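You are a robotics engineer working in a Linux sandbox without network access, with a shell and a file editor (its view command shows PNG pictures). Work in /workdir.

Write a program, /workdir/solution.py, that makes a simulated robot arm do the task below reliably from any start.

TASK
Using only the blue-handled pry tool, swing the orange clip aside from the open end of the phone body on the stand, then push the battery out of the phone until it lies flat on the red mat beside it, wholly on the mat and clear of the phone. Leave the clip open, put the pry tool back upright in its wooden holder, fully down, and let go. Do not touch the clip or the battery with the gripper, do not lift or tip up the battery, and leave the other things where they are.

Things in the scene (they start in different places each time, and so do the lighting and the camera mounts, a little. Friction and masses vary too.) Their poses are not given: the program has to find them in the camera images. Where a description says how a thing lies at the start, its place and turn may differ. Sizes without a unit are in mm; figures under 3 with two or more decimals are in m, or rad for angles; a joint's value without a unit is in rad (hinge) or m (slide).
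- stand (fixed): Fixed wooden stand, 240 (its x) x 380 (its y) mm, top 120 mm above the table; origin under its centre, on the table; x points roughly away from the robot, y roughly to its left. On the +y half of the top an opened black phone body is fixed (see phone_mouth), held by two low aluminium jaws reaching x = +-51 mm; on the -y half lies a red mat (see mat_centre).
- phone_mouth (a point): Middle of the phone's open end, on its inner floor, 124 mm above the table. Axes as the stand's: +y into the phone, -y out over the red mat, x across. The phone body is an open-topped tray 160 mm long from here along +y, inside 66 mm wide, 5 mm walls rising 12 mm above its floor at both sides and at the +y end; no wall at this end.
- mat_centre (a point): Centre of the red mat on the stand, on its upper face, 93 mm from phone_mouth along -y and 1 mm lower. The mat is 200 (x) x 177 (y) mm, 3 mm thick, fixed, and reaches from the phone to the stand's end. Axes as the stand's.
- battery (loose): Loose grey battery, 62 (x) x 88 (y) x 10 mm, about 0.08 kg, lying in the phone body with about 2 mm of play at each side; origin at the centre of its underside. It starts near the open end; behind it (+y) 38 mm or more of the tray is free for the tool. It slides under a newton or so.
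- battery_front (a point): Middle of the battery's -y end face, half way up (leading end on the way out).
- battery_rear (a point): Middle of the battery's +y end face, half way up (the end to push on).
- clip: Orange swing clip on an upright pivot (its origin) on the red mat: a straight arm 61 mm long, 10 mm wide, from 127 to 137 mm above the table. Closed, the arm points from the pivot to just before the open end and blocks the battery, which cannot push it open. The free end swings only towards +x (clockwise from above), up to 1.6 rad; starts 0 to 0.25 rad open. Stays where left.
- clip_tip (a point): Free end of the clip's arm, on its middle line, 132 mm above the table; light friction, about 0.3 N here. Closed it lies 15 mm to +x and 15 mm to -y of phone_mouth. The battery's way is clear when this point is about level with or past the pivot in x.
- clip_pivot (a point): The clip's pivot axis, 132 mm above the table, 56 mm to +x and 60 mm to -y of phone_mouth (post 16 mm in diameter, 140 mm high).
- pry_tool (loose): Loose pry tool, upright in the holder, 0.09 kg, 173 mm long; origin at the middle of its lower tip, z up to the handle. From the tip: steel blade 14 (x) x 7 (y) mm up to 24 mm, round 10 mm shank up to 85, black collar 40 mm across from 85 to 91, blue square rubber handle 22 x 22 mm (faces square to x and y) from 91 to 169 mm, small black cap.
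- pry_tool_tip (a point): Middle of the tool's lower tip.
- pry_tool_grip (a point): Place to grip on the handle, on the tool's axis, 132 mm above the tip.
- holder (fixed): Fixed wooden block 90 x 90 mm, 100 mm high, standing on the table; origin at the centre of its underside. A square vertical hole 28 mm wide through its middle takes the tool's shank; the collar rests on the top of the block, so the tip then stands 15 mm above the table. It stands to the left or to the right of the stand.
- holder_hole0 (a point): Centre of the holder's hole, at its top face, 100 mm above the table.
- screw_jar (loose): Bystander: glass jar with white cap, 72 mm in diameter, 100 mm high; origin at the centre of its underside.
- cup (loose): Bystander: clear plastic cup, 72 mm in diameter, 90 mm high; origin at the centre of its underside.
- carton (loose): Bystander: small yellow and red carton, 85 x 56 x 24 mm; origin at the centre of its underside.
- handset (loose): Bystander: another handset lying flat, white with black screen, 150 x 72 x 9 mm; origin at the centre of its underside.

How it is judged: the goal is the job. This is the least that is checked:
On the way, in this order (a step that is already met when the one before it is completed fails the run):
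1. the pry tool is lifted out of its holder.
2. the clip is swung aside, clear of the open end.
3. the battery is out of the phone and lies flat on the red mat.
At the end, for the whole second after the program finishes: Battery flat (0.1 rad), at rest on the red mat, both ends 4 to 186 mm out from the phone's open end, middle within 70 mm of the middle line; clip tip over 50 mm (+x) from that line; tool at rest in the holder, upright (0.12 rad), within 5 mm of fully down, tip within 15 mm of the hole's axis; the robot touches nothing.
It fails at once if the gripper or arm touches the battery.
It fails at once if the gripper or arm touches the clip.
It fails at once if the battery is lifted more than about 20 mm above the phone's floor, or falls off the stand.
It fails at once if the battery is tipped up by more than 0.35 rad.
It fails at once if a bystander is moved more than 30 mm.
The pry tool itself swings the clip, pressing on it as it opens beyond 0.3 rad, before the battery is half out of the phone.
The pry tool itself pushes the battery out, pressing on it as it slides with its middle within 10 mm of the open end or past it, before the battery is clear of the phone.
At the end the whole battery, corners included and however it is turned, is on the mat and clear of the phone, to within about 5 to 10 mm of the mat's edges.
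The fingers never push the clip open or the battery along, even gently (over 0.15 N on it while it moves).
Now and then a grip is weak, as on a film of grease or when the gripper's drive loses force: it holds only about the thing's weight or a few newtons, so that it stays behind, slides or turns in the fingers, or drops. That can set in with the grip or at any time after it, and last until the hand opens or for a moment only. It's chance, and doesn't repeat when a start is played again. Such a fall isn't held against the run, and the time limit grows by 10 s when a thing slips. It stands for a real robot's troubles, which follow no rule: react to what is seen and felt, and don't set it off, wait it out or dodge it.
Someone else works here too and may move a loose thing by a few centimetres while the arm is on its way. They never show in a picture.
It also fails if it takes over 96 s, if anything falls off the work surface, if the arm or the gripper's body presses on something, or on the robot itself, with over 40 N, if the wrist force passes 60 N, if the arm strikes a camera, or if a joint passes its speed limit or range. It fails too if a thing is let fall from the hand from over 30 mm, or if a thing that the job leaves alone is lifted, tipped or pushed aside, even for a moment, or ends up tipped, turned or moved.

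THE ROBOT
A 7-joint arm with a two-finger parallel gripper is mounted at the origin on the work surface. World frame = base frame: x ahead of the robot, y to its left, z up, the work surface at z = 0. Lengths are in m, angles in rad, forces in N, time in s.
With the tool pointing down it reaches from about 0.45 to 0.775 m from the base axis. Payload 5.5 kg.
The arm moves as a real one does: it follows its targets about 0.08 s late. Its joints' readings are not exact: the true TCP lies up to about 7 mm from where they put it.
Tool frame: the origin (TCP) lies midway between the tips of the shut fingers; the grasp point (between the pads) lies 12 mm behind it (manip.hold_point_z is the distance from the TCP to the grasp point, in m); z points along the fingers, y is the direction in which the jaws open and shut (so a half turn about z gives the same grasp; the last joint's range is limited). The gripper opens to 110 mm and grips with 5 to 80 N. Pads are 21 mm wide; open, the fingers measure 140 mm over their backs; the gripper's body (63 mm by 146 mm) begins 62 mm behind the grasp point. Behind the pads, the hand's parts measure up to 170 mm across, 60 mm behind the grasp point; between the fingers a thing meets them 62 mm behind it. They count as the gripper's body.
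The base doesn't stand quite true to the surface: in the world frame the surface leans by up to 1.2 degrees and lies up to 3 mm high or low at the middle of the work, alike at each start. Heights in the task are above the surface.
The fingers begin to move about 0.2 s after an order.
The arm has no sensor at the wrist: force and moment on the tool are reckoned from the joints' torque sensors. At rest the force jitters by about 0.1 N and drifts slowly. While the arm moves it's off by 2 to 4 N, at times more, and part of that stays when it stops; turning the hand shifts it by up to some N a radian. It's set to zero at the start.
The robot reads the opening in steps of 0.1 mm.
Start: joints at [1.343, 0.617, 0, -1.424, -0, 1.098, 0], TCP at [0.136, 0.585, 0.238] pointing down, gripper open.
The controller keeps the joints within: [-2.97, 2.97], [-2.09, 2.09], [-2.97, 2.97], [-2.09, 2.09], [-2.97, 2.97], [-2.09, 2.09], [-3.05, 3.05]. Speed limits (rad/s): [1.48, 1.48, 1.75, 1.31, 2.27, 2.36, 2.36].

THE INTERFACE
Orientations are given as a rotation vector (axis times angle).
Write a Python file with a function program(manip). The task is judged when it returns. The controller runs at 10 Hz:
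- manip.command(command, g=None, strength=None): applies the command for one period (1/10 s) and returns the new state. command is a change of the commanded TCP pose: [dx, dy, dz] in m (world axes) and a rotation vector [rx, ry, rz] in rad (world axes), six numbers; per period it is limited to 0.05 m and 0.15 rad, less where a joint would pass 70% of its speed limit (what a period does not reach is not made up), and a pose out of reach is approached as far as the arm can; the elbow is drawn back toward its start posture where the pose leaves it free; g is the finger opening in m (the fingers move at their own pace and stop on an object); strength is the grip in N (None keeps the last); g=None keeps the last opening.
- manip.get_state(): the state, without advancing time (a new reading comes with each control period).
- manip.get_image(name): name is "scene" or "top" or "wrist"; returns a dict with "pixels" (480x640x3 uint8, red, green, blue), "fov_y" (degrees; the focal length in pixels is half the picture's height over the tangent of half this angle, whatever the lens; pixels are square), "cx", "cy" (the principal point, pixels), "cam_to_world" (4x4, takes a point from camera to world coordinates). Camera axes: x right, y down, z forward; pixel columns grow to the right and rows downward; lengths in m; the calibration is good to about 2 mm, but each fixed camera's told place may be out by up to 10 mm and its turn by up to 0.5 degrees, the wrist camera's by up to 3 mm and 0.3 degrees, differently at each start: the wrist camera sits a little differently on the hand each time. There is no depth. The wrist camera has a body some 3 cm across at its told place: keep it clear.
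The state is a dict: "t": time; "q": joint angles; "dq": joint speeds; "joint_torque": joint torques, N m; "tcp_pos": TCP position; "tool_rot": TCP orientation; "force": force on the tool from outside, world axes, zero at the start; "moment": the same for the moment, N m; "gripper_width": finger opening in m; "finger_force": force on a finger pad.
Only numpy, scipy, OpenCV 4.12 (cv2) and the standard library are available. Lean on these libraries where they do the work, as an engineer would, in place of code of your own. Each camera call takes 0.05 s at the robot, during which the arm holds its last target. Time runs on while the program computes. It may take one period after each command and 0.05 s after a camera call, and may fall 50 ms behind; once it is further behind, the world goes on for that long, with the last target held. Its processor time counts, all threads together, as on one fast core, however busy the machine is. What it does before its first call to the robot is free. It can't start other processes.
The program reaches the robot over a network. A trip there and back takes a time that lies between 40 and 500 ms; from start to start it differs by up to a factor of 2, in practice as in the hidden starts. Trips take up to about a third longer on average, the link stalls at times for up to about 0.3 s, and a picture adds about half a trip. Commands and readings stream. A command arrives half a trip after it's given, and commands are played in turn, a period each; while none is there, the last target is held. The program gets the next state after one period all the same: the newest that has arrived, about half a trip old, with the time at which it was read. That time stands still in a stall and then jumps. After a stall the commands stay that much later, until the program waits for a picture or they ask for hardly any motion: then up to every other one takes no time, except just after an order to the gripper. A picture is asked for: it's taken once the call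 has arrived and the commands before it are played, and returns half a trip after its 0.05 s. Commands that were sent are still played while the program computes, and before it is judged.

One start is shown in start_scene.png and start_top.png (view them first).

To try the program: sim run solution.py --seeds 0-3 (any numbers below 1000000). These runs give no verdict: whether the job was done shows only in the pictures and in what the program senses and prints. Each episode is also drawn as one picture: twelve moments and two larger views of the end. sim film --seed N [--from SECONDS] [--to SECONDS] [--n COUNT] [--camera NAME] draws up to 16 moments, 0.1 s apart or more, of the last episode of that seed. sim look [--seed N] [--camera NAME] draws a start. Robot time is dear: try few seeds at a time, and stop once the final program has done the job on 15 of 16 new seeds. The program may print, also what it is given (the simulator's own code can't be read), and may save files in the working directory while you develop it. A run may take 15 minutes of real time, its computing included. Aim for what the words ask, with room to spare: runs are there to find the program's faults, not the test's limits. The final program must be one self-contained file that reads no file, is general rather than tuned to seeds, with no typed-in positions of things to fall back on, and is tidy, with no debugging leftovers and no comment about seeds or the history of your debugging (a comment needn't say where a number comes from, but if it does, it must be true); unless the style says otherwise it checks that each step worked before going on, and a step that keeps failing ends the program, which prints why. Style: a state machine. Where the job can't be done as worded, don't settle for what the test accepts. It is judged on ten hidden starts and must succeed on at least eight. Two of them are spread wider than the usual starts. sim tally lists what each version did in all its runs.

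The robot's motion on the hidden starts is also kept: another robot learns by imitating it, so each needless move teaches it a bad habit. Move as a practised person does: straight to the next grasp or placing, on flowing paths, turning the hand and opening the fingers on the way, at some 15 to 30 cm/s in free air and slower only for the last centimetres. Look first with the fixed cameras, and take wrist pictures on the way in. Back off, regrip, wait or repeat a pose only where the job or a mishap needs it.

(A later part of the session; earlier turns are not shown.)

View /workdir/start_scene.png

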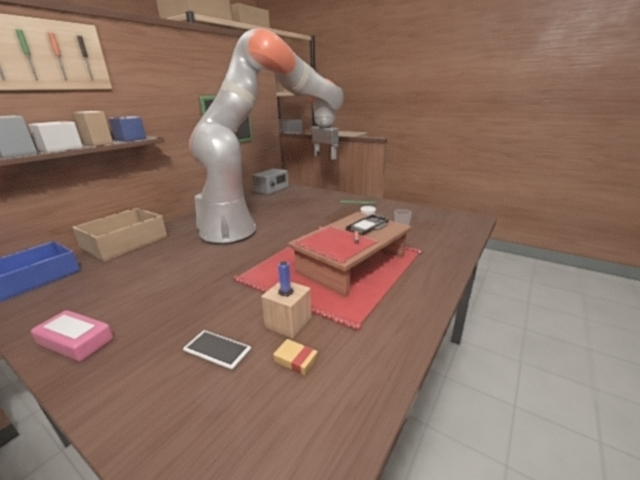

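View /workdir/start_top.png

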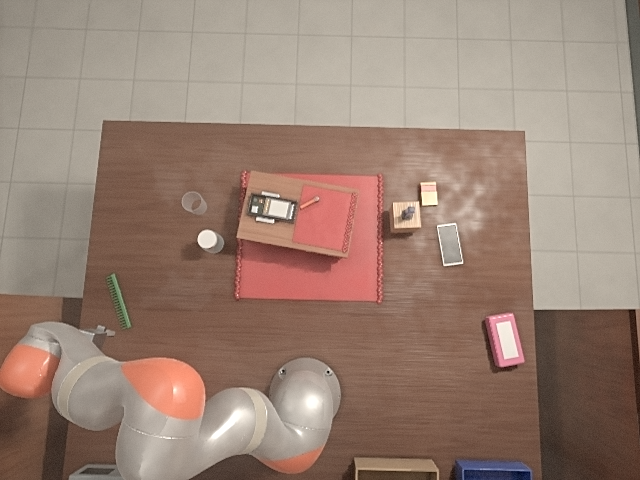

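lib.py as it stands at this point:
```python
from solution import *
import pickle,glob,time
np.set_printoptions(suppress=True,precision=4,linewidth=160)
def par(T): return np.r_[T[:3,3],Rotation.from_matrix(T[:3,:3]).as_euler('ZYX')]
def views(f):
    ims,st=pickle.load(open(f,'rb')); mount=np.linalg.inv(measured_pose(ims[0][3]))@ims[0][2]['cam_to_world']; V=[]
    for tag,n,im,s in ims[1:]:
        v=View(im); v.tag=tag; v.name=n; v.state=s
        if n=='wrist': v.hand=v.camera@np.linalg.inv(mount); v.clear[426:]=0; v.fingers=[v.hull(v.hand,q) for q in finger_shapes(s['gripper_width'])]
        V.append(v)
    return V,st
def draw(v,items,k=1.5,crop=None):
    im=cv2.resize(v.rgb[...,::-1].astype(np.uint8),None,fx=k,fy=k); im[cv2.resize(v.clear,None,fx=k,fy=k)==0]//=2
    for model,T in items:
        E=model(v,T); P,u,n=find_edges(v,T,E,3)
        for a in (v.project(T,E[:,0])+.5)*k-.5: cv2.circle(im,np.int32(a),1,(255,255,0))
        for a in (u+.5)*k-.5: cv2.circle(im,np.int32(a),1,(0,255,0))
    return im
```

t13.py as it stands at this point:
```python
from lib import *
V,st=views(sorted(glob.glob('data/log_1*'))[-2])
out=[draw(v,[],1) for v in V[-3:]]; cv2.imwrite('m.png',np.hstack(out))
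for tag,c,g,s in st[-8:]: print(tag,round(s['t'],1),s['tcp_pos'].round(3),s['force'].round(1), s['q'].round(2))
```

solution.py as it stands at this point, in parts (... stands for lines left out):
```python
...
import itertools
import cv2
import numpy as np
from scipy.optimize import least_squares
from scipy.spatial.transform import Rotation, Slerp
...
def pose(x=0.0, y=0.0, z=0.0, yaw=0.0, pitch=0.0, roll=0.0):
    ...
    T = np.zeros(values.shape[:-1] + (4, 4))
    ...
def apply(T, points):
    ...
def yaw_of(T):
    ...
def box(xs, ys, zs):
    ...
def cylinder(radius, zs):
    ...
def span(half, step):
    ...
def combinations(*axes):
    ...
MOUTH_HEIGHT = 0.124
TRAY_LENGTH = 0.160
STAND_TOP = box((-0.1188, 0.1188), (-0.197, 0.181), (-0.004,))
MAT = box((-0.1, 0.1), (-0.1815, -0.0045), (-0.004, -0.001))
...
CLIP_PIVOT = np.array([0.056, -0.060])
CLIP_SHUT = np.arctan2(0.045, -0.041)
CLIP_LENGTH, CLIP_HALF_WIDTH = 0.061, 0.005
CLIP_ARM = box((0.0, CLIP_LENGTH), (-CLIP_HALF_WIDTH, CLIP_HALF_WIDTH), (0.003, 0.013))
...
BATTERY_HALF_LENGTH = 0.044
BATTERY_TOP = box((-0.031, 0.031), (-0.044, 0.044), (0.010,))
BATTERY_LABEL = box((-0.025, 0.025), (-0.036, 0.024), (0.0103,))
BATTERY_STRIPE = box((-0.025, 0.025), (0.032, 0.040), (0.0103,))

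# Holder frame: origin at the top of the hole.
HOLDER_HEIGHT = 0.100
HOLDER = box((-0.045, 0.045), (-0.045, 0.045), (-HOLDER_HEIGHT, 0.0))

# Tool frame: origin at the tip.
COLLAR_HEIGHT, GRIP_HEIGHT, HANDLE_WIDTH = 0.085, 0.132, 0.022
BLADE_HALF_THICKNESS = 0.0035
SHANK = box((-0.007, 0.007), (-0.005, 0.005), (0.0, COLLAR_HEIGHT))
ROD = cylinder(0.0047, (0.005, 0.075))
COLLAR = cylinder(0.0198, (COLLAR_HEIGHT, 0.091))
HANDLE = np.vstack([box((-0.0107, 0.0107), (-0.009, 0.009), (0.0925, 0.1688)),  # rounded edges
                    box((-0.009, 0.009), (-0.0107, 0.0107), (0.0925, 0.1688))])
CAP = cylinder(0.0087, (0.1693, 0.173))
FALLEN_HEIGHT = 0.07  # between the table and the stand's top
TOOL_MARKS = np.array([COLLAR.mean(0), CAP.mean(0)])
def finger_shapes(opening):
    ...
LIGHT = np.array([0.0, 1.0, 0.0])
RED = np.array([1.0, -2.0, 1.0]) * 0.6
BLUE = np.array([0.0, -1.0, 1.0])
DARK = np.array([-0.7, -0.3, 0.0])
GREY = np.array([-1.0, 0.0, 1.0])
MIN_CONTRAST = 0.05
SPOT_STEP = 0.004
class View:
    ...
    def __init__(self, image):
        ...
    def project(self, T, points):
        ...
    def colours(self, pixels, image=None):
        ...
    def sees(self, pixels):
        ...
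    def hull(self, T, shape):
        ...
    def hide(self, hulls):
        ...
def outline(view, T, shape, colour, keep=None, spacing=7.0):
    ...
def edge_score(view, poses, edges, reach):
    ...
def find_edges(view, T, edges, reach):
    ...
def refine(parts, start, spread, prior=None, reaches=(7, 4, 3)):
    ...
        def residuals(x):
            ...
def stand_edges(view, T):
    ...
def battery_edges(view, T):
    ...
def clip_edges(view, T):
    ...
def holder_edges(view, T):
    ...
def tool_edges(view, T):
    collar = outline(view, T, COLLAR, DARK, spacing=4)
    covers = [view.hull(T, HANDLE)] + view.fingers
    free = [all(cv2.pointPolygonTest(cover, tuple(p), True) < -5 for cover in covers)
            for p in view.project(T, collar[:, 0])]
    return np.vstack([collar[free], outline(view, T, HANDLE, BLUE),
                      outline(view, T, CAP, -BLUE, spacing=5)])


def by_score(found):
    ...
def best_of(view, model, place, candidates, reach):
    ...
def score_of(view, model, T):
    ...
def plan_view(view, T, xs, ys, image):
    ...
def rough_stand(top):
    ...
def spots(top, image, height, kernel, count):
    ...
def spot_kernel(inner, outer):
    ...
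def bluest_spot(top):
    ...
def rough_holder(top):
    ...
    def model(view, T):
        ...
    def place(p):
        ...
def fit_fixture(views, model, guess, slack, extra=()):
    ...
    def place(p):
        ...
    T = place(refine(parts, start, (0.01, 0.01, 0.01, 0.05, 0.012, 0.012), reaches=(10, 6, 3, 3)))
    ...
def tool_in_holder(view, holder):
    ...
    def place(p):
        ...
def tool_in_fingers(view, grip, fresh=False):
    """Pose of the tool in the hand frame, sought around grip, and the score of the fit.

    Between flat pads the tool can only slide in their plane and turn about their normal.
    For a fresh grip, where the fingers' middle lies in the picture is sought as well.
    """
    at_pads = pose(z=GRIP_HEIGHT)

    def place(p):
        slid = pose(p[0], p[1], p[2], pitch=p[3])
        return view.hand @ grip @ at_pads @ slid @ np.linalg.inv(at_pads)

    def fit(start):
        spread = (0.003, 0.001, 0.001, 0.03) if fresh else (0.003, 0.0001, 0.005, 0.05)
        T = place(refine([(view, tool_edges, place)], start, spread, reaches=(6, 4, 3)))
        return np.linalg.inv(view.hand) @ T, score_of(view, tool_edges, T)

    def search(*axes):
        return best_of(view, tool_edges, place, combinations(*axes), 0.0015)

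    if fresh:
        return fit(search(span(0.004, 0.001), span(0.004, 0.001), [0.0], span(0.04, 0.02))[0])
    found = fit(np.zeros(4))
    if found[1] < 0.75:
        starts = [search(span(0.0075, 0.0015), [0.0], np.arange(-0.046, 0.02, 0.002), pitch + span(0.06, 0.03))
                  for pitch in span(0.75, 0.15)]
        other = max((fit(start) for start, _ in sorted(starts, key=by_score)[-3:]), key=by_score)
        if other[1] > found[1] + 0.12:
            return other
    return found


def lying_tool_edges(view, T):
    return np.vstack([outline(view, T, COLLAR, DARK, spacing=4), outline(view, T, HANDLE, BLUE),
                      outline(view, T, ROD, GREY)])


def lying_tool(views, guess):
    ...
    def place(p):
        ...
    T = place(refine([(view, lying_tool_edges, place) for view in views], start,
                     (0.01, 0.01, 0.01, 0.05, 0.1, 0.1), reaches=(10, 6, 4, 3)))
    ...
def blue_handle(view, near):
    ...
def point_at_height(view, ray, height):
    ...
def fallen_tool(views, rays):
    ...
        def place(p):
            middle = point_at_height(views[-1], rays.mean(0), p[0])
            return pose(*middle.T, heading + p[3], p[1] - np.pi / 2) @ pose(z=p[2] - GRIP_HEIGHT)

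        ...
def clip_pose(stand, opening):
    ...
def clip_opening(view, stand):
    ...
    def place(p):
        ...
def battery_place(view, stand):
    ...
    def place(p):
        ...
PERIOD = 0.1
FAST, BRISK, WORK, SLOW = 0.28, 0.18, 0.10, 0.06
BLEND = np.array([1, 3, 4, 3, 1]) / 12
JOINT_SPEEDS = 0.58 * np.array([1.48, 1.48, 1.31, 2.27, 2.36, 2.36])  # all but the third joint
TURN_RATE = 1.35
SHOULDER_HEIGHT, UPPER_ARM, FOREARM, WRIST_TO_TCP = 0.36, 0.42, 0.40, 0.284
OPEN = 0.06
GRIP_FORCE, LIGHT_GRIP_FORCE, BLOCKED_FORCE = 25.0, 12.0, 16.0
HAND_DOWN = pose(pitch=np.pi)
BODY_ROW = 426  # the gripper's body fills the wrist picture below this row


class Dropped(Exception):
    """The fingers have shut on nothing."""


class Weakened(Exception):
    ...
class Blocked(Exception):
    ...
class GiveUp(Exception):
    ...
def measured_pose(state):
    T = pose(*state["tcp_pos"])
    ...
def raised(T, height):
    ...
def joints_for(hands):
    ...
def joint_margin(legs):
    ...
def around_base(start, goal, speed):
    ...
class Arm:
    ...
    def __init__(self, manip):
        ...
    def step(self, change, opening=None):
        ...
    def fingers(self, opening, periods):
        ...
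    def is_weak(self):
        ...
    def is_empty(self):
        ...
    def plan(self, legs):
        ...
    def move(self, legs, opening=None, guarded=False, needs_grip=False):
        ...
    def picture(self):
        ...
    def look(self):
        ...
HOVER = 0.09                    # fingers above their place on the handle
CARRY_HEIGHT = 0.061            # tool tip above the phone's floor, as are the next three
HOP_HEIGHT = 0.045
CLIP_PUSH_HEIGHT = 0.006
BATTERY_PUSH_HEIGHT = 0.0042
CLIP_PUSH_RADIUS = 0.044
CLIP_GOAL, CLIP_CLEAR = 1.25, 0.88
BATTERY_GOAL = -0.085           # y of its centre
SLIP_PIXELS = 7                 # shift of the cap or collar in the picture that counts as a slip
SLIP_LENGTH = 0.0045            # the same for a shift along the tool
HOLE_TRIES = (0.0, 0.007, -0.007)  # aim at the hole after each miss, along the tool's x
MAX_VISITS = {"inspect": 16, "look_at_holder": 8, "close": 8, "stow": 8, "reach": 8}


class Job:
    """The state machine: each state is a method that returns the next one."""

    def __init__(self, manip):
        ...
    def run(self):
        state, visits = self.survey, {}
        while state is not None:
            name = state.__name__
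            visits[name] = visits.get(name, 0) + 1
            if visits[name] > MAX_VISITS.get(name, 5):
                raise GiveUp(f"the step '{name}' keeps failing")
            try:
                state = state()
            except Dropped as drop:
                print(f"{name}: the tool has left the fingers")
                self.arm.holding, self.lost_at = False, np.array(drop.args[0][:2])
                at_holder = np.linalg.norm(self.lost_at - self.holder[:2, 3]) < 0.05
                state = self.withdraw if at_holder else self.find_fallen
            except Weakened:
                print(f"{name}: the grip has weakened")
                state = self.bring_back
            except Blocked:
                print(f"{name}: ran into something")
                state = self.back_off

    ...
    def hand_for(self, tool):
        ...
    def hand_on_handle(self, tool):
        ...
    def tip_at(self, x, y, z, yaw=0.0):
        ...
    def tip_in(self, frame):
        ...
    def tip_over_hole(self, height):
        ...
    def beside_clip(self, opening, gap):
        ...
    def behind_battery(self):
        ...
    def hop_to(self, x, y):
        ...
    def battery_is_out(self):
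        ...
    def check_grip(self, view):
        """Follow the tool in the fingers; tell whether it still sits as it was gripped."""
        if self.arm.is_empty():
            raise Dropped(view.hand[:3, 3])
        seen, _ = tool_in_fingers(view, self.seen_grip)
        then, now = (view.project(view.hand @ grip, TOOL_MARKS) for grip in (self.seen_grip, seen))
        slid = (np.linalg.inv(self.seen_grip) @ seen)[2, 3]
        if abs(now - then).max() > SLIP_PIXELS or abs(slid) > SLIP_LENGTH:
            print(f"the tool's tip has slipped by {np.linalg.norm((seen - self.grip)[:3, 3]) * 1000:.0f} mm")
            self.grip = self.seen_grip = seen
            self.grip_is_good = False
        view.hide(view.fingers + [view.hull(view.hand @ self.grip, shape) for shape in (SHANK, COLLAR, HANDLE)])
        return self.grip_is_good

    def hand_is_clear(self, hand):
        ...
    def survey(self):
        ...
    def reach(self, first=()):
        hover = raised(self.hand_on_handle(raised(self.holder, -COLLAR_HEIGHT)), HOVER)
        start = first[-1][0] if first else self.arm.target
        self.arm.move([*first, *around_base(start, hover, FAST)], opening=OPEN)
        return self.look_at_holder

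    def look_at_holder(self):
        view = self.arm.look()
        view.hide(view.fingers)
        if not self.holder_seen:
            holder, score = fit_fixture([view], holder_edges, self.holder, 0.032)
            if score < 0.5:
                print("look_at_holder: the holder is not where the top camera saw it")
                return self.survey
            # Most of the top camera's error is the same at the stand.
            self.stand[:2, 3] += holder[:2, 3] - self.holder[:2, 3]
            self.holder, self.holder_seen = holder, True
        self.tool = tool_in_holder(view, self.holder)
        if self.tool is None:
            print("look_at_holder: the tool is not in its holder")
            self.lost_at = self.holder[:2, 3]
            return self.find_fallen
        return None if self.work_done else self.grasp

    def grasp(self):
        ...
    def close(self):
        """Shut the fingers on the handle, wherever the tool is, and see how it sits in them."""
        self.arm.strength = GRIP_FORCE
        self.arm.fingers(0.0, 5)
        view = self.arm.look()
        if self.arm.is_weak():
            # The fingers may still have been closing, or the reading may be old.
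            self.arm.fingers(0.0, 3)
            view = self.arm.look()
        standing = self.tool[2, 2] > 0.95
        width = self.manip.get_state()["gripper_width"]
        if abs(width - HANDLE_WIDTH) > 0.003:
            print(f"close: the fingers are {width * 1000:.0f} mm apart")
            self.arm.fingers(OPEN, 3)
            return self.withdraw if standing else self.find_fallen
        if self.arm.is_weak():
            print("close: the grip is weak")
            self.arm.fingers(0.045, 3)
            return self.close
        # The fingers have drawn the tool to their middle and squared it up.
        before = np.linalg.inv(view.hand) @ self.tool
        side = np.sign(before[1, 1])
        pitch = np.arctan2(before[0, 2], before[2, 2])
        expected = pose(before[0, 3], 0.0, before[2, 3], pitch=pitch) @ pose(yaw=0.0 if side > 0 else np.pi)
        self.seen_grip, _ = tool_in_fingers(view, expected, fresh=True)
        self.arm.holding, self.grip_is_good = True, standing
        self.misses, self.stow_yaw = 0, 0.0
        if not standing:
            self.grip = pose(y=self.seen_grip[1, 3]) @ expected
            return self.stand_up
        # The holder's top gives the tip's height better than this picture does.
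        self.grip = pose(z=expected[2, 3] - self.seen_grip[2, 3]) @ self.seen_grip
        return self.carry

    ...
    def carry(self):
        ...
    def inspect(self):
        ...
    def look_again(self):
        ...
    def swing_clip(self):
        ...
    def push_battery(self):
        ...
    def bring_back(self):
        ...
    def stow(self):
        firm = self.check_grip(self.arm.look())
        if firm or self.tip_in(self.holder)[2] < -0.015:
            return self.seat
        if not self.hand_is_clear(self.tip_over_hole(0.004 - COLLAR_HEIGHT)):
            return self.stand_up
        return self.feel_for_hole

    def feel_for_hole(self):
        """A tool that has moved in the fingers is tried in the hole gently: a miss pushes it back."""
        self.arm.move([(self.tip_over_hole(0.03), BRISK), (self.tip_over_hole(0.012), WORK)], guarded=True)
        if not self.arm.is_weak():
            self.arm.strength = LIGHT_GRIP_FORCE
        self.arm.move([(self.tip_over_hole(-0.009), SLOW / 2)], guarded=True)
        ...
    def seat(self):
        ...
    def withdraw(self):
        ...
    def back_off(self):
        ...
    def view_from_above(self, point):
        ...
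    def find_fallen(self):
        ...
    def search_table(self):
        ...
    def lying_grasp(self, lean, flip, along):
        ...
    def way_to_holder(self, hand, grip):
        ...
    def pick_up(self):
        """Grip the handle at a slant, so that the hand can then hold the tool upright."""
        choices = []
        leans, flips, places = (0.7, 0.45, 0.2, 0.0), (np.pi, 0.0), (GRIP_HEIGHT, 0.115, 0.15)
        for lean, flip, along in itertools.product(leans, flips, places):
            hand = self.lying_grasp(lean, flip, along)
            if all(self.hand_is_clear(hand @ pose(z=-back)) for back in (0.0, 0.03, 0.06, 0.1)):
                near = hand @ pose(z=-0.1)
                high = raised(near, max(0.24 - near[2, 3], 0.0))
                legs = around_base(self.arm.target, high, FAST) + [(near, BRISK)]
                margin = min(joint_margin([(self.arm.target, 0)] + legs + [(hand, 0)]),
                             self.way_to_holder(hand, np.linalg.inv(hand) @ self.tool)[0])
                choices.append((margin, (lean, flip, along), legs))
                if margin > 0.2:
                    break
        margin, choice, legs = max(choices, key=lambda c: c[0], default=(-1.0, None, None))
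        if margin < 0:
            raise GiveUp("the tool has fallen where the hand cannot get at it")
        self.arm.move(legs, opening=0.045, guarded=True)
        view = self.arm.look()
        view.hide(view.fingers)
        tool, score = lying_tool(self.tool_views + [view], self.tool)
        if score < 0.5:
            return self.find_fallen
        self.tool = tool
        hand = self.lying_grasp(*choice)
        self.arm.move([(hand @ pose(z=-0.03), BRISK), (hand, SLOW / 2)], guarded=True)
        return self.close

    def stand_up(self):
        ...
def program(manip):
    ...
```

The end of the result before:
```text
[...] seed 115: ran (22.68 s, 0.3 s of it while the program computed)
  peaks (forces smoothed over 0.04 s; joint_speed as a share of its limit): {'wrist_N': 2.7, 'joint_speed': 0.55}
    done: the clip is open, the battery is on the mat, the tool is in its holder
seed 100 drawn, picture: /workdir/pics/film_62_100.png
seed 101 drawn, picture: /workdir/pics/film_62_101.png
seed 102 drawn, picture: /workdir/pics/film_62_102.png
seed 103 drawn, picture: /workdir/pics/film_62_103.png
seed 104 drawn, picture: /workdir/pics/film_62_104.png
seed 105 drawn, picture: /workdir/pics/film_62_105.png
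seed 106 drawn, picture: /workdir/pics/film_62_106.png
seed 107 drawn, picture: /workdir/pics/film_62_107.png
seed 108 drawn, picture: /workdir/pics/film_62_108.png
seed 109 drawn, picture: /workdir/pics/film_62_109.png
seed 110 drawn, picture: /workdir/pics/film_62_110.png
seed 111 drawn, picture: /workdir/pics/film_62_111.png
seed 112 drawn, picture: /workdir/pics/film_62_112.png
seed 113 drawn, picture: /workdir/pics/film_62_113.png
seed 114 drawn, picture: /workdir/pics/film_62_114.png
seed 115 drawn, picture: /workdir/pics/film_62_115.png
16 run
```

```bash
cd /workdir; python3 - <<'E'
import cv2,numpy as np
T=[]
for s in range(100,116):
    im=cv2.imread(f'pics/film_62_{s}.png'); a=cv2.resize(im[675+60:675+330,170:440],(230,230)); b=cv2.resize(im[675+100:675+290,600+190:600+400],(254,230),interpolation=cv2.INTER_CUBIC)
    t=np.hstack([a,b]); cv2.putText(t,str(s),(4,18),0,.6,(0,255,255),2); T.append(t)
cv2.imwrite('m.png',np.vstack([np.hstack(T[i:i+4]) for i in range(0,16,4)]))
E
sim tally | tail -3; cat solution.py dbg.py > dev.py; sim run dev.py --seeds 113-114 | grep "seed\|fingers\|slip\|weak\|done"
```

View /workdir/m.png

View /workdir/pics/film_62_107.png

```text
version 15, dev19.py: 1 runs, on seeds 19; peak wrist force 24 N, highest fall 1 mm, largest shift of a thing to be left alone 0 mm
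version 16, dev.py: 10 runs, on seeds 20-29; peak wrist force 6 N, highest fall 0 mm, largest shift of a thing to be left alone 0 mm
version 17, solution.py as it stands: 16 runs, on seeds 100-115; peak wrist force 26 N, highest fall 4 mm, largest shift of a thing to be left alone 0 mm
seed 113: ran (42.54 s, 0.48 s of it while the program computed)
          tool_in_fingers (array([-0.005 , -0.0006,  0.1194, -0.    , -0.0485,  0.    ]), 0.89)
    carry: the grip has weakened
          tool_in_fingers (array([-0.0123, -0.0005,  0.1237, -0.    , -0.1127,  0.    ]), 0.89)
    the tool's tip has slipped by 8 mm
          tool_in_fingers (array([-0.0097, -0.0006,  0.1209, -0.    , -0.0841,  0.    ]), 0.89)
          tool_in_fingers (array([-0.0053, -0.0006,  0.1194, -0.    , -0.0502,  0.    ]), 0.89)
          tool_in_fingers (array([-0.0052, -0.0005,  0.1193, -0.    , -0.0502,  0.    ]), 0.93)
          tool_in_fingers (array([-0.0021, -0.0004,  0.1212, -0.    , -0.0263,  0.    ]), 0.86)
    the tool's tip has slipped by 4 mm
          tool_in_fingers (array([-0.0015, -0.0005,  0.12  ,  0.    , -0.0129,  0.    ]), 0.89)
          tool_in_fingers (array([-0.0013, -0.0005,  0.1198, -0.    , -0.011 ,  0.    ]), 0.9)
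          tool_in_fingers (array([-0.0049, -0.0005,  0.1192,  0.    , -0.0473, -0.    ]), 0.89)
          tool_in_fingers (array([-0.0033, -0.0005,  0.1211,  0.    , -0.0376,  0.    ]), 0.86)
          tool_in_fingers (array([-0.0033, -0.0004,  0.1205,  0.    , -0.0355, -0.    ]), 0.94)
          tool_in_fingers (array([-0.0045, -0.0005,  0.1184, -0.    , -0.0417, -0.    ]), 0.91)
    done: the clip is open, the battery is on the mat, the tool is in its holder
seed 114: ran (25.25 s, 0.43 s of it while the program computed)
          tool_in_fingers (array([-0.0017, -0.0002,  0.12  , -0.    , -0.0171,  0.    ]), 0.93)
          tool_in_fingers (array([-0.0017, -0.0003,  0.1211, -0.    , -0.0224, -0.    ]), 0.98)
          tool_in_fingers (array([-0.0006, -0.0001,  0.1243,  0.    , -0.0271,  0.    ]), 0.82)
          tool_in_fingers (array([-0.0006, -0.0001,  0.1243, -0.    , -0.0268, -0.    ]), 0.97)
          tool_in_fingers (array([-0.0006, -0.0002,  0.1216,  0.    , -0.0155, -0.    ]), 0.97)
    done: the clip is open, the battery is on the mat, the tool is in its holder
seed 113 drawn, picture: /workdir/pics/film_64_113.png
seed 114 drawn, picture: /workdir/pics/film_64_114.png
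```

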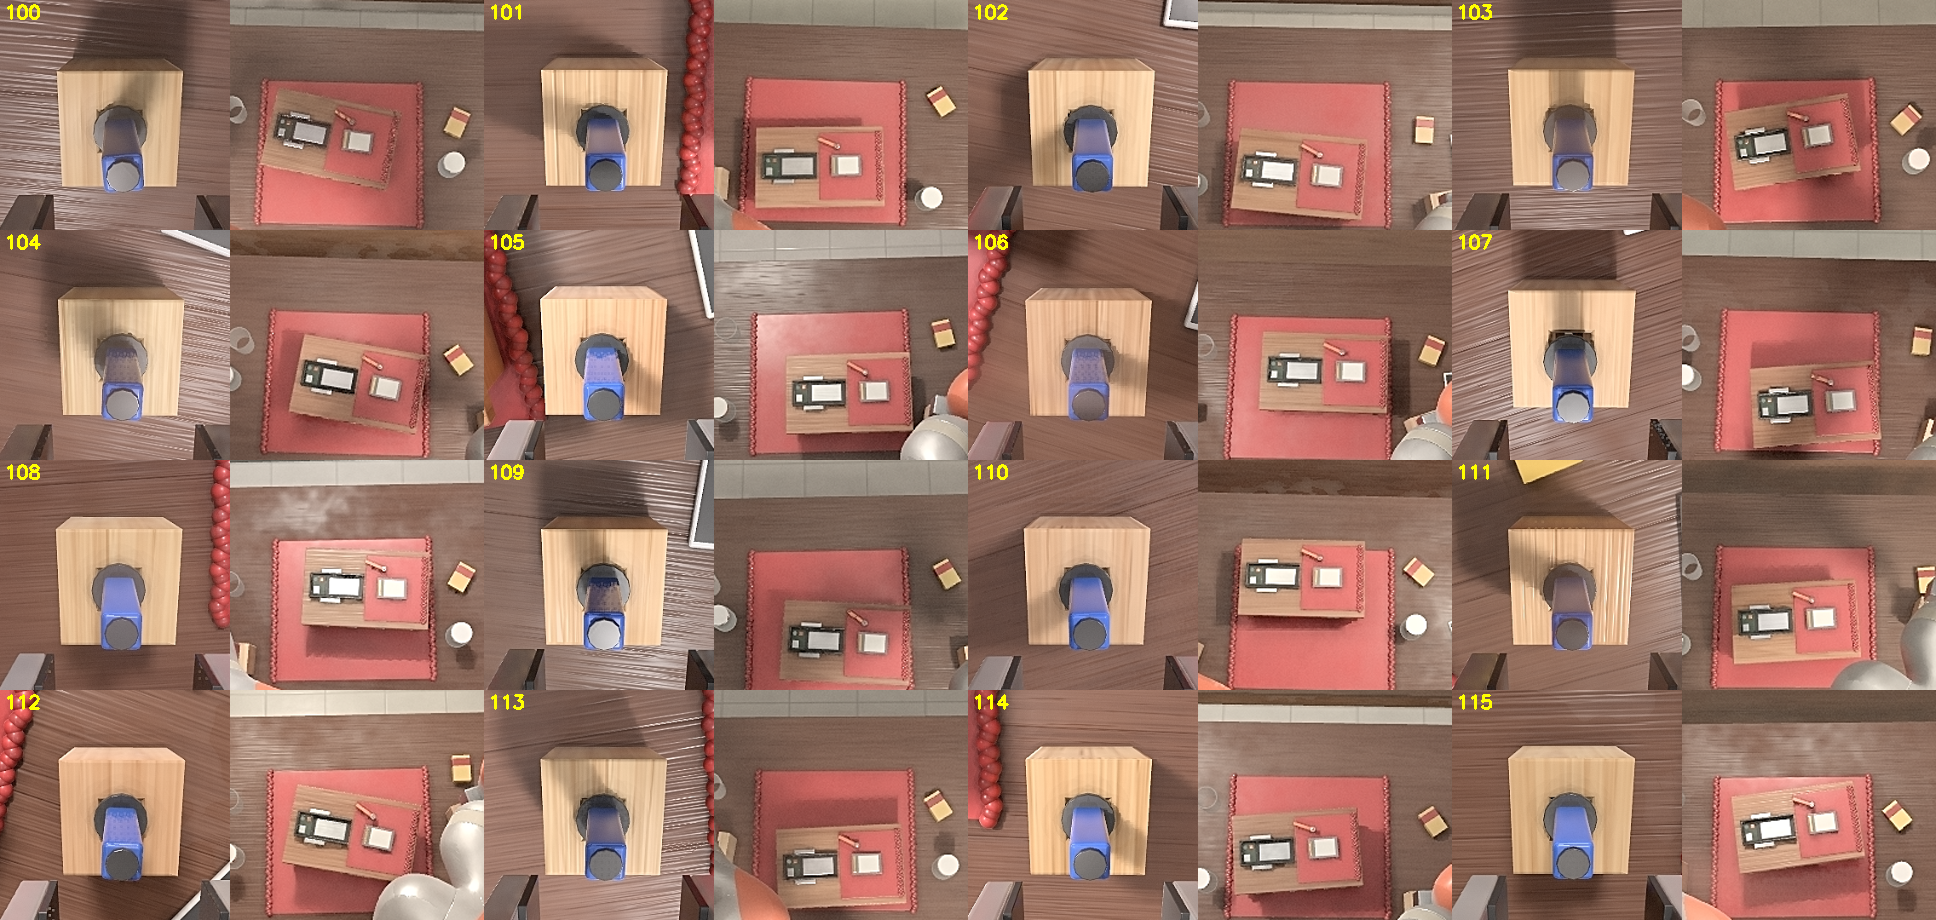

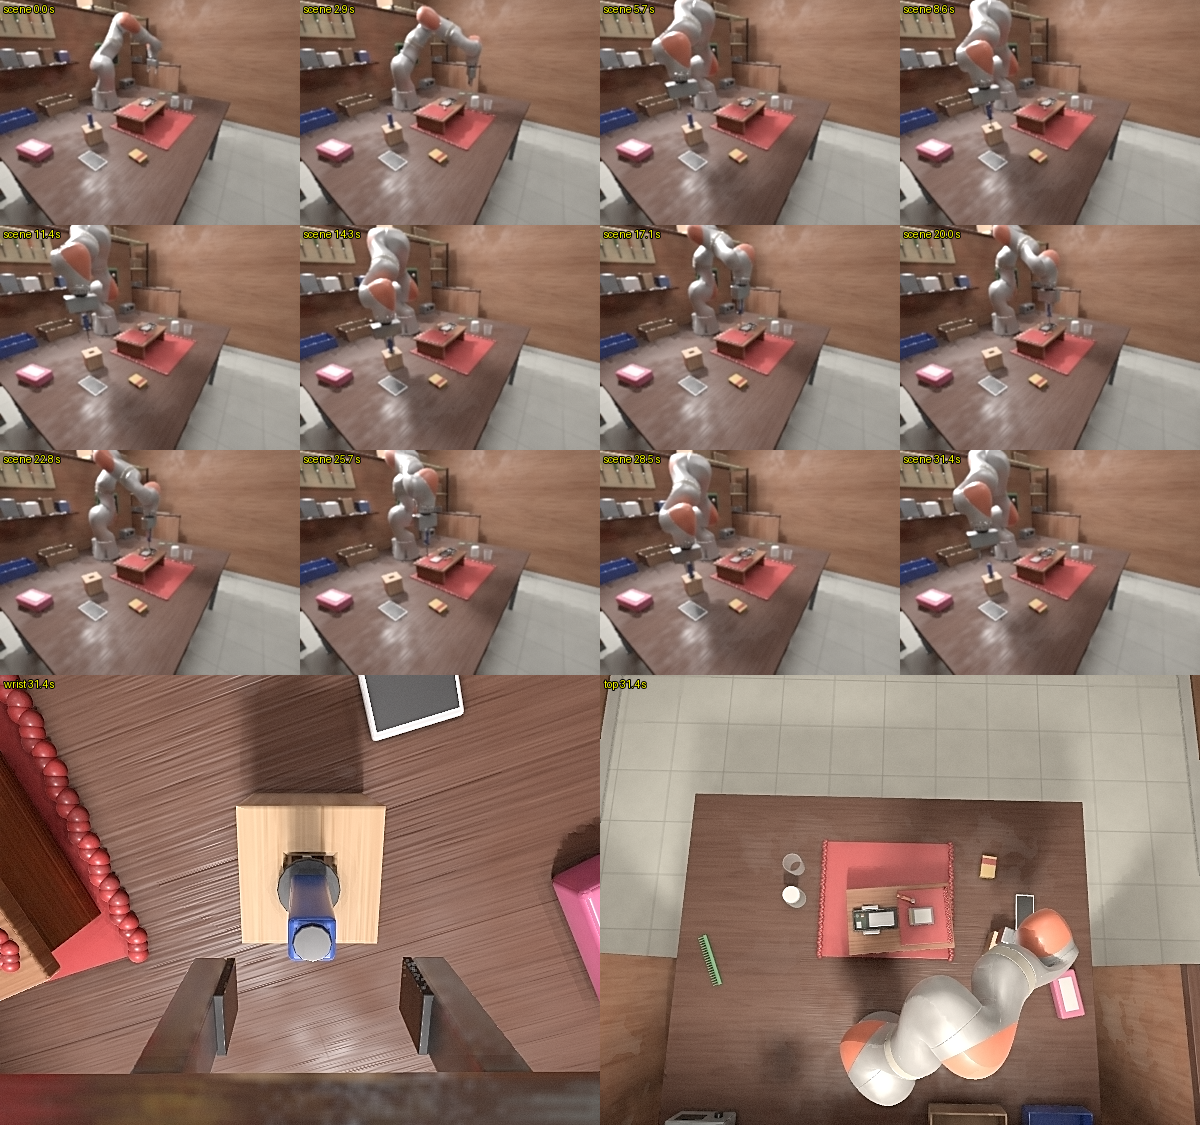

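```bash
cd /workdir; cat > t19.py <<'E'
from lib import *
out=[]
for f in sorted(glob.glob('data/log_1*'))[-2:]:
    V,st=views(f); g=None
    for v in V[1:]:
        if v.tag=='close': g,s=tool_in_fingers(v,pose(-.0015,0,.12,pitch=0)@HAND_DOWN,True)
        elif v.tag in('inspect','stow'): g,s=tool_in_fingers(v,g)
        else: continue
        im=draw(v,[(tool_edges,v.hand@g)],2.6)[480:1160,720:1110].copy(); cv2.putText(im,f"{v.tag} {g[0,3]*1e3:.1f} {g[2,3]*1e3:.1f} {par(g@HAND_DOWN)[4]:.3f}",(5,20),0,.7,(0,255,255),2); out.append(im)
out=out[:15]
cv2.imwrite('m.png',np.vstack([np.hstack(out[i:i+5]) for i in(0,5,10)]))
E
python3 t19.py
```

View /workdir/m.png

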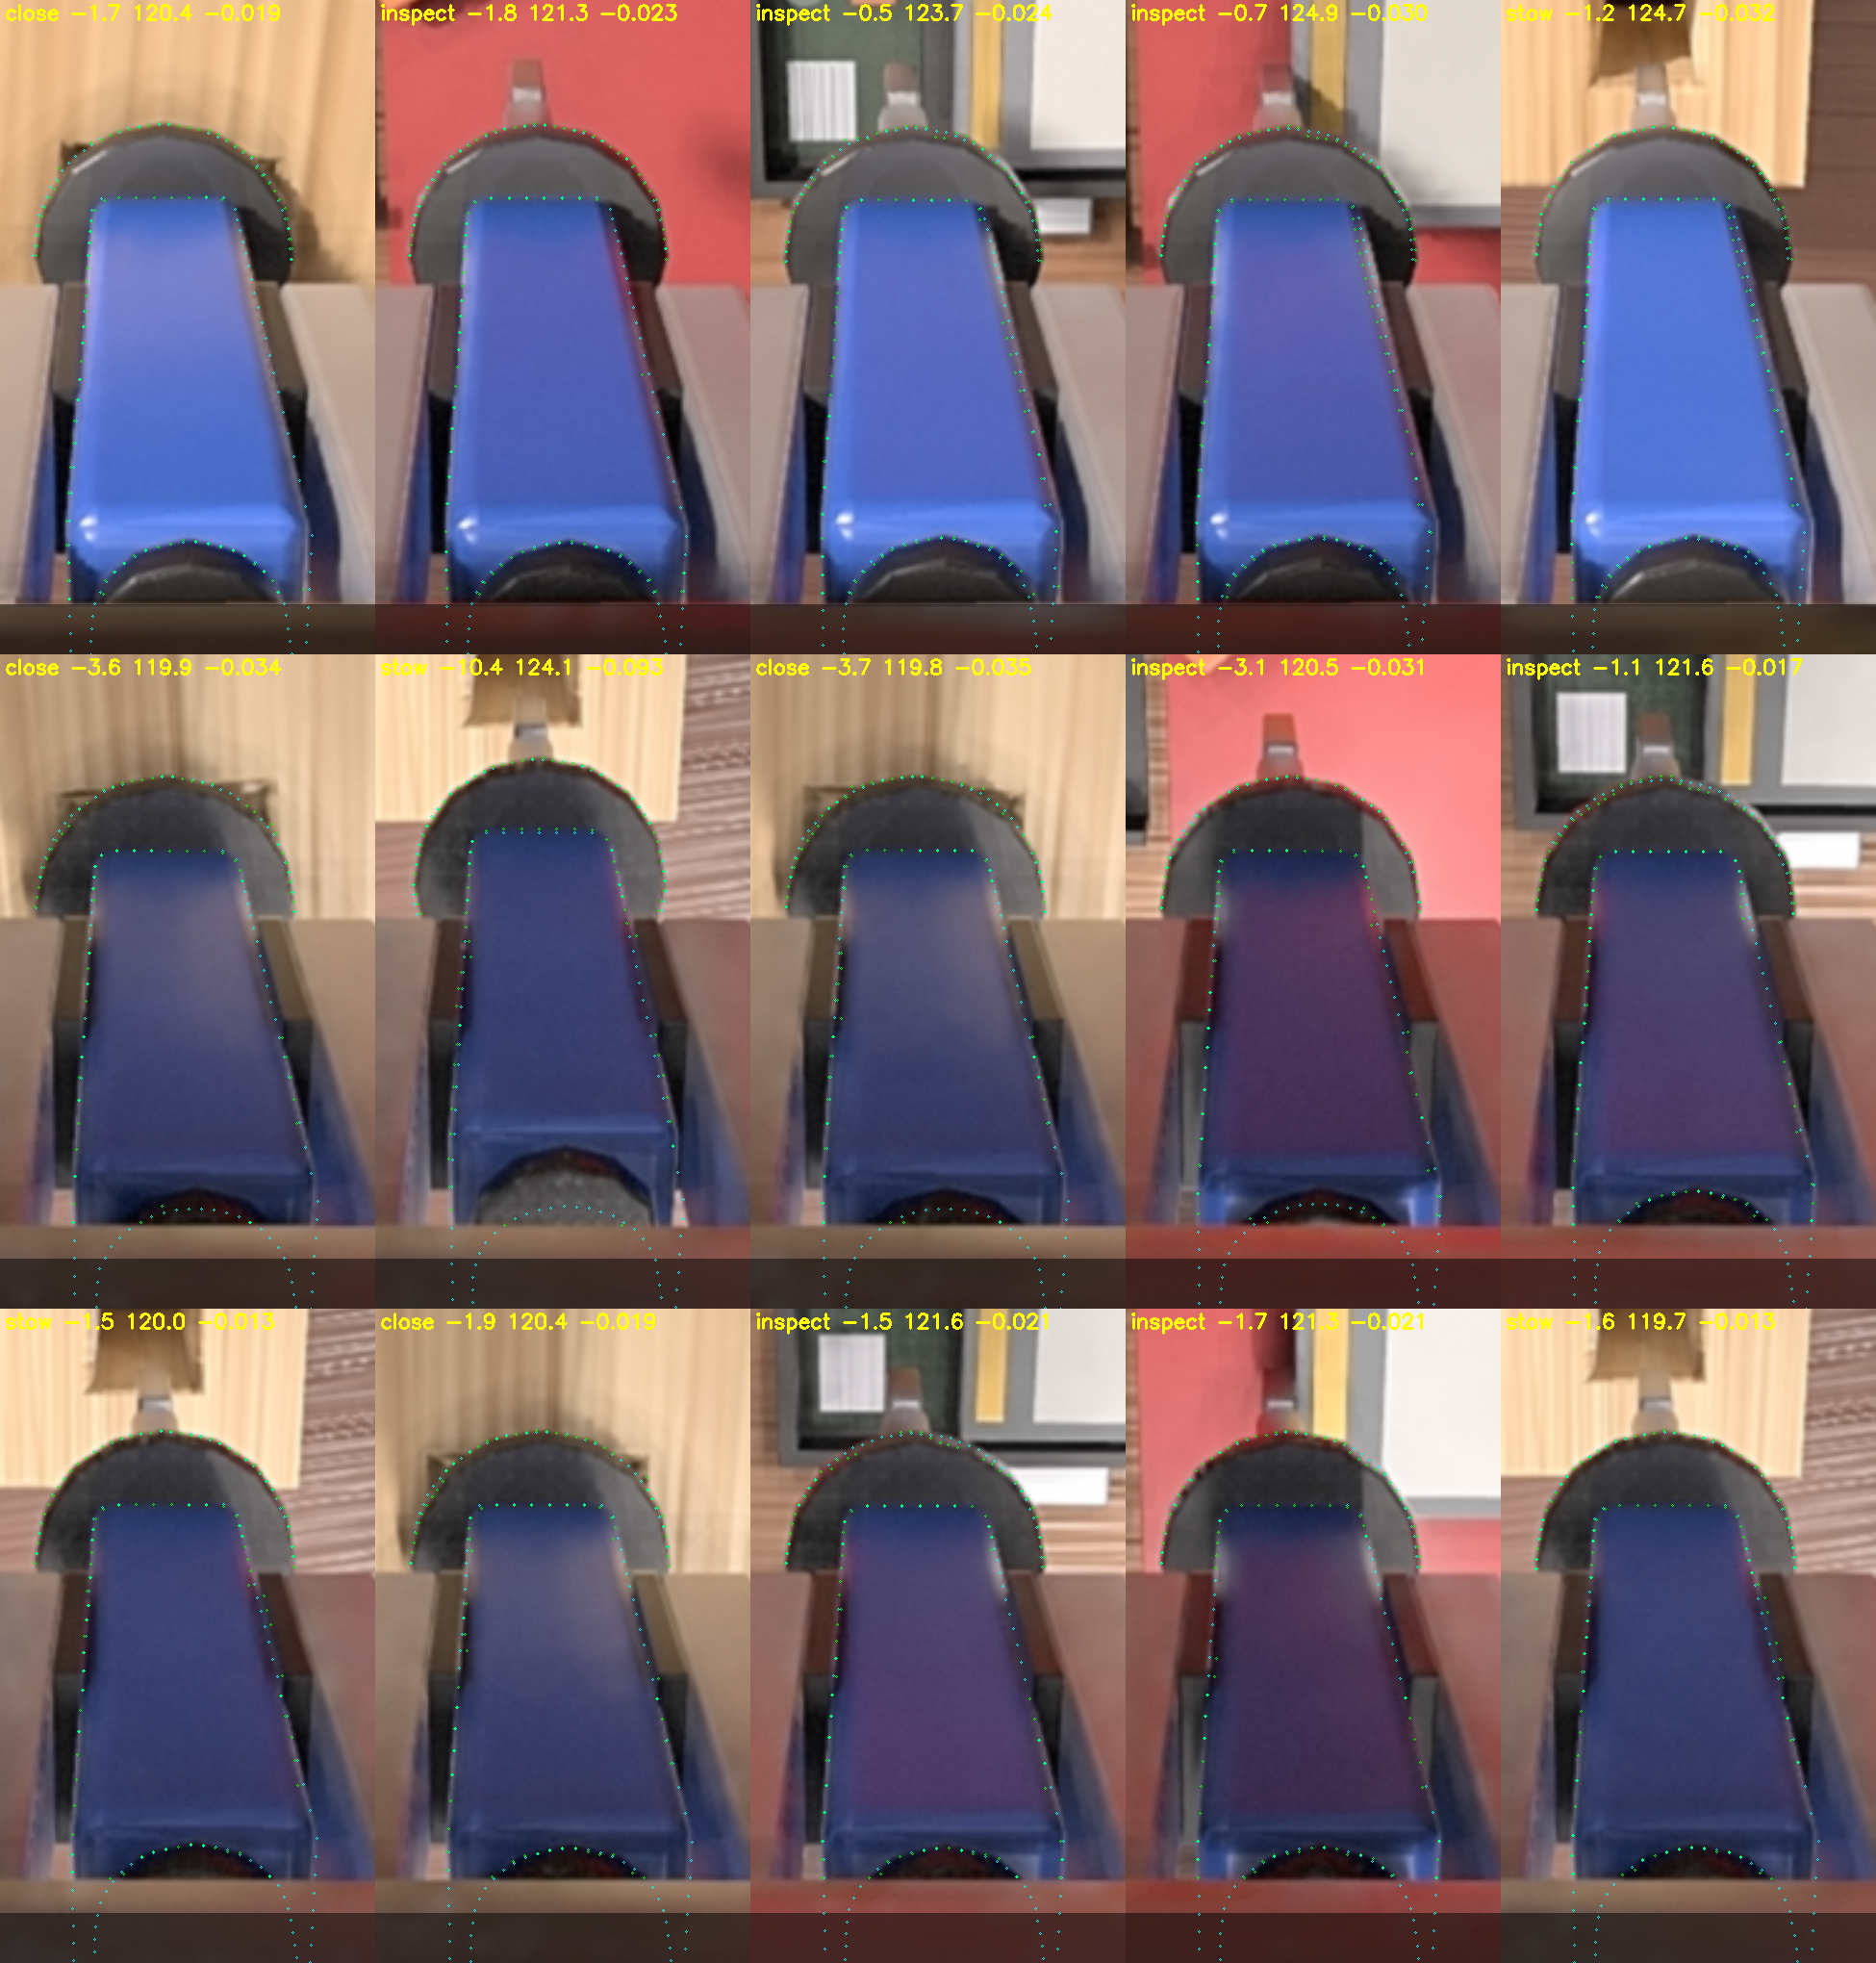

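```bash
cd /workdir; cp solution.py v17.py; python3 - <<'E'
s=open('solution.py').read()
def rep(a,b,n=1):
    global s
    assert s.count(a)==n,(a,s.count(a))
    s=s.replace(a,b)
rep("COLLAR_HEIGHT, GRIP_HEIGHT, HANDLE_WIDTH = 0.085, 0.132, 0.022\n","COLLAR_HEIGHT, HANDLE_MIDDLE, HANDLE_WIDTH = 0.085, 0.130, 0.022\nGRIP_HEIGHT = 0.139  # high enough for the wrist camera to see the cap past the gripper's body\n")
rep("pose(z=p[2] - GRIP_HEIGHT)","pose(z=p[2] - HANDLE_MIDDLE)")
rep("(GRIP_HEIGHT, 0.115, 0.15)","(HANDLE_MIDDLE, 0.115, 0.15)")
rep("BODY_ROW = 426 ","BODY_ROW = 418 ")
rep('''    return np.vstack([collar[free], outline(view, T, HANDLE, BLUE),
                      outline(view, T, CAP, -BLUE, spacing=5)])
''','''    # The handle's long sides mirror their surroundings, so they get few samples.
    ends = outline(view, T, HANDLE, BLUE, lambda x, y, z: abs(z - HANDLE[:, 2].mean()) > 0.038, spacing=4)
    sides = outline(view, T, HANDLE, BLUE, lambda x, y, z: abs(z - HANDLE[:, 2].mean()) < 0.038, spacing=16)
    return np.vstack([collar[free], ends, sides, outline(view, T, CAP, -BLUE, spacing=3)])
''')
a=s.index("    if fresh:\n        return fit"); b=s.index("def lying_tool_edges")
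s=s[:a]+'''    if fresh:
        return fit(search(span(0.003, 0.0005), span(0.004, 0.001), span(0.001, 0.001), span(0.01, 0.01))[0])
    found = fit(np.zeros(4))
    if found[1] > 0.75:
        starts = [search(span(0.0015, 0.0015), [0.0], span(0.014, 0.001), span(0.09, 0.015))]
    else:
        starts = [search(span(0.0075, 0.0015), [0.0], np.arange(-0.046, 0.02, 0.002), pitch + span(0.06, 0.03))
                  for pitch in span(0.75, 0.15)]
    other = max((fit(start) for start, _ in sorted(starts, key=by_score)[-3:]), key=by_score)
    return other if other[1] > found[1] + 0.05 else found


'''+s[b:]
rep("(0.003, 0.001, 0.001, 0.03) if fresh else (0.003, 0.0001, 0.005, 0.05)","(0.002, 0.001, 0.0005, 0.01) if fresh else (0.002, 0.0001, 0.005, 0.05)")
rep('''        slid = (np.linalg.inv(self.seen_grip) @ seen)[2, 3]
        if abs(now - then).max() > SLIP_PIXELS or abs(slid) > SLIP_LENGTH:
''','''        # A tool that has turned may slide along the line of sight, which shifts nothing in the picture.
        slid = not self.grip_is_good and abs((np.linalg.inv(self.seen_grip) @ seen)[2, 3]) > SLIP_LENGTH
        if slid or abs(now - then).max() > SLIP_PIXELS:
''')
rep('''        if not standing:
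            self.grip = pose(y=self.seen_grip[1, 3]) @ expected
            return self.stand_up
        # The holder's top gives the tip's height better than this picture does.
        self.grip = pose(z=expected[2, 3] - self.seen_grip[2, 3]) @ self.seen_grip
        return self.carry
''','''        self.grip = pose(y=self.seen_grip[1, 3]) @ expected
        return self.carry if standing else self.stand_up
''')
open('solution.py','w').write(s)
E
sed -i 's/426:/418:/' lib.py; cat > t20.py <<'E'
from lib import *
for f in sorted(glob.glob('data/log_1*'))[1:]:
    V,st=views(f); g=None; o=[]
    if any(v.tag in('find_fallen','pick_up') for v in V): continue
    for i,v in enumerate(V[1:],1):
        if v.tag=='look_at_holder' and i==1:
            H,_=fit_fixture([v],holder_edges,rough_holder(V[0]),.032); T=tool_in_holder(v,H); o.append(f"H{score_of(v,tool_edges,T):.2f}")
        elif v.tag in('grasp','close') and v.state['finger_force']>15: g,s=tool_in_fingers(v,pose(-.002,0,.12,pitch=-.016)@HAND_DOWN,True); o.append(f"|F{s:.2f}")
        elif v.tag in('inspect','stow','feel_for_hole'):
            t=time.process_time(); n,s=tool_in_fingers(v,g); px=abs(v.project(v.hand@g,TOOL_MARKS)-v.project(v.hand@n,TOOL_MARKS)).max()
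            o.append(f"{px:.1f}"+(f"[{n[0,3]*1e3:.1f} {n[2,3]*1e3:.1f} {par(n@HAND_DOWN)[4]:.3f} s{s:.2f}]" if px>7 else '' if s>.75 else f'(s{s:.2f})'))
            if px>7: g=n
    print(f[-10:-4],*o)
print(time.process_time()-t)
E
python3 t20.py
```

```text
571227 H0.86 |F0.96 0.7 0.7 0.9 0.6
574372 H0.84 |F0.92 0.4 0.6 0.3 0.2
585836 H0.83 |F0.90 0.7 1.1 35.3[-1.6 112.3 -0.027 s0.64] 0.5(s0.63) |F0.88 0.9 0.9 0.7
761666 H0.81 |F0.93 0.2 0.3 0.3 0.1
762391 H0.84 |F0.81 0.3 0.4 0.3 0.2
762572 H0.86 |F0.98 0.2 0.3 0.2 0.5
774538 H0.84 |F0.84 0.7 0.7 0.4 |F0.73 4.8 4.9 1.5
777707 H0.81 |F0.92 0.3 0.4 0.5 0.3
779626 H0.84 |F0.92 1.1 1.1 1.1 1.2
784242 H0.82 |F0.87 0.6 69.9[54.1 114.1 0.396 s0.86] 0.2 0.1 0.2
791919 H0.80 |F0.88 0.2 0.4 0.3 0.4
171183 H0.82 |F0.88 0.5 0.5 0.6 0.5
173001 H0.84 |F0.83 0.2 0.7 0.4 0.2
222572 H0.84 |F0.89 62.4[43.4 117.9 0.320 s0.96] 0.3 0.6 |F0.95 0.2 0.4 0.4 0.2
637791 H0.80 |F0.82 76.6[-1.3 151.4 -0.021 s0.82] 0.5 6.7 6.8 |F0.89 0.4 0.5 0.4 0.4
654792 H0.84 |F0.94 0.2 0.2 0.4 0.8
655965 H0.85 |F0.98 0.9 0.8 0.9 0.8
656189 H0.85 |F0.97 1.1 1.2 1.1 1.1
657277 H0.85 |F0.91 1.2 1.2 1.3 0.7
660872
668875 H0.82 |F0.82 0.2 0.7 0.3 0.3
671977 H0.85 |F0.95 0.7 0.7 0.7 0.6
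673636 H0.85 |F0.93 0.6 1.1 1.2 0.4
675530 H0.78 |F0.84 0.5 0.6(s0.72) 0.4 0.5
683086 H0.86 |F0.93 0.9 1.0 1.3 1.1
893331 H0.79 |F0.92 0.5 1.9 2.2 2.0
905282 H0.80 |F0.91 17.2[-4.8 126.5 -0.036 s0.93] 1.4 |F0.90 0.4 0.7 0.7 0.8 |F0.89 0.9 1.0 0.4
0.05937483099999952
```

```bash
cd /workdir; sed -i 's/^SLIP_PIXELS = 7 /SLIP_PIXELS = 6 /' solution.py; . ./inj.sh; inj 3 "('drop',-0.05,-0.3,-0.112,2.6)" | grep -v "^          \|printed"; sim run solution.py --seeds 200-215 | grep -v "printed\|drawn"; sim tally | tail -1; ls pics | grep _215
```

```text
seed 3: ran (53.83 s, 0.26 s of it while the program computed)
  peaks (forces smoothed over 0.04 s; joint_speed as a share of its limit): {'wrist_N': 4.28, 'joint_speed': 0.7}
    0.2 survey w=0.1105 ff=0.0
    5.4 look_at_holder w=0.0600 ff=0.0
    5.7 grasp w=0.0600 ff=0.0
    6.8 close w=0.0600 ff=0.0
    7.6 carry w=0.0219 ff=24.9
    carry: the tool has left the fingers
    15.3 find_fallen w=0.0005 ff=0.0
    find_fallen: the tool is not under the hand
    23.0 find_fallen w=0.0600 ff=0.0
    find_fallen: the tool is not under the hand
    30.4 find_fallen w=0.0600 ff=0.0
    find_fallen: the tool is not under the hand
    37.8 find_fallen w=0.0600 ff=0.0
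    find_fallen: the tool is not under the hand
    45.1 find_fallen w=0.0600 ff=0.0
    find_fallen: the tool is not under the hand
    stopped: the step 'find_fallen' keeps failing
seed 3 drawn, picture: /workdir/pics/film_65_3.png
1 run
seed 200: ran (25.17 s, 0.6 s of it while the program computed)
  peaks (forces smoothed over 0.04 s; joint_speed as a share of its limit): {'wrist_N': 2.58, 'joint_speed': 0.54}
    done: the clip is open, the battery is on the mat, the tool is in its holder
seed 201: ran (22.11 s, 0.61 s of it while the program computed)
  peaks (forces smoothed over 0.04 s; joint_speed as a share of its limit): {'wrist_N': 4.96, 'joint_speed': 0.54}
    done: the clip is open, the battery is on the mat, the tool is in its holder
seed 202: ran (21.58 s, 0.62 s of it while the program computed)
  peaks (forces smoothed over 0.04 s; joint_speed as a share of its limit): {'wrist_N': 2.73, 'joint_speed': 0.55}
    done: the clip is open, the battery is on the mat, the tool is in its holder
seed 203: ran (23.63 s, 1.14 s of it while the program computed)
  peaks (forces smoothed over 0.04 s; joint_speed as a share of its limit): {'wrist_N': 4.44, 'joint_speed': 0.54}
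    done: the clip is open, the battery is on the mat, the tool is in its holder
seed 204: ran (25.03 s, 0.62 s of it while the program computed)
  peaks (forces smoothed over 0.04 s; joint_speed as a share of its limit): {'wrist_N': 2.75, 'joint_speed': 0.54}
    done: the clip is open, the battery is on the mat, the tool is in its holder
seed 205: ran (22.6 s, 0.62 s of it while the program computed)
  peaks (forces smoothed over 0.04 s; joint_speed as a share of its limit): {'wrist_N': 2.72, 'joint_speed': 0.54}
    done: the clip is open, the battery is on the mat, the tool is in its holder
seed 206: ran (22.55 s, 0.59 s of it while the program computed)
  peaks (forces smoothed over 0.04 s; joint_speed as a share of its limit): {'wrist_N': 2.69, 'joint_speed': 0.55}
    done: the clip is open, the battery is on the mat, the tool is in its holder
seed 207: ran (22.37 s, 0.57 s of it while the program computed)
  peaks (forces smoothed over 0.04 s; joint_speed as a share of its limit): {'wrist_N': 2.72, 'joint_speed': 0.54}
    done: the clip is open, the battery is on the mat, the tool is in its holder
seed 208: ran (22.55 s, 0.55 s of it while the program computed)
  peaks (forces smoothed over 0.04 s; joint_speed as a share of its limit): {'wrist_N': 2.65, 'joint_speed': 0.54}
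    done: the clip is open, the battery is on the mat, the tool is in its holder
seed 209: ran (23.03 s, 0.52 s of it while the program computed)
  peaks (forces smoothed over 0.04 s; joint_speed as a share of its limit): {'wrist_N': 2.68, 'joint_speed': 0.54}
    done: the clip is open, the battery is on the mat, the tool is in its holder
seed 210: ran (22.56 s, 0.54 s of it while the program computed)
  peaks (forces smoothed over 0.04 s; joint_speed as a share of its limit): {'wrist_N': 2.62, 'joint_speed': 0.55}
    done: the clip is open, the battery is on the mat, the tool is in its holder
seed 211: ran (23.02 s, 0.57 s of it while the program computed)
  peaks (forces smoothed over 0.04 s; joint_speed as a share of its limit): {'wrist_N': 2.71, 'joint_speed': 0.55}
    done: the clip is open, the battery is on the mat, the tool is in its holder
seed 212: ran (25.02 s, 1.1 s of it while the program computed)
  peaks (forces smoothed over 0.04 s; joint_speed as a share of its limit): {'wrist_N': 2.62, 'joint_speed': 0.55}
    inspect: the clip or the battery is not seen
    done: the clip is open, the battery is on the mat, the tool is in its holder
seed 213: ran (22.27 s, 0.59 s of it while the program computed)
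  peaks (forces smoothed over 0.04 s; joint_speed as a share of its limit): {'wrist_N': 2.68, 'joint_speed': 0.55}
    done: the clip is open, the battery is on the mat, the tool is in its holder
seed 214: ran (24.76 s, 0.59 s of it while the program computed)
  peaks (forces smoothed over 0.04 s; joint_speed as a share of its limit): {'wrist_N': 3.27, 'joint_speed': 0.55}
    done: the clip is open, the battery is on the mat, the tool is in its holder
seed 215: ran (25.2 s, 0.59 s of it while the program computed)
  peaks (forces smoothed over 0.04 s; joint_speed as a share of its limit): {'wrist_N': 2.68, 'joint_speed': 0.55}
    close: the grip is weak
    done: the clip is open, the battery is on the mat, the tool is in its holder
16 run
version 20, solution.py as it stands: 16 runs, on seeds 200-215; peak wrist force 5 N, highest fall 0 mm, largest shift of a thing to be left alone 0 mm
film_81_215.png
```

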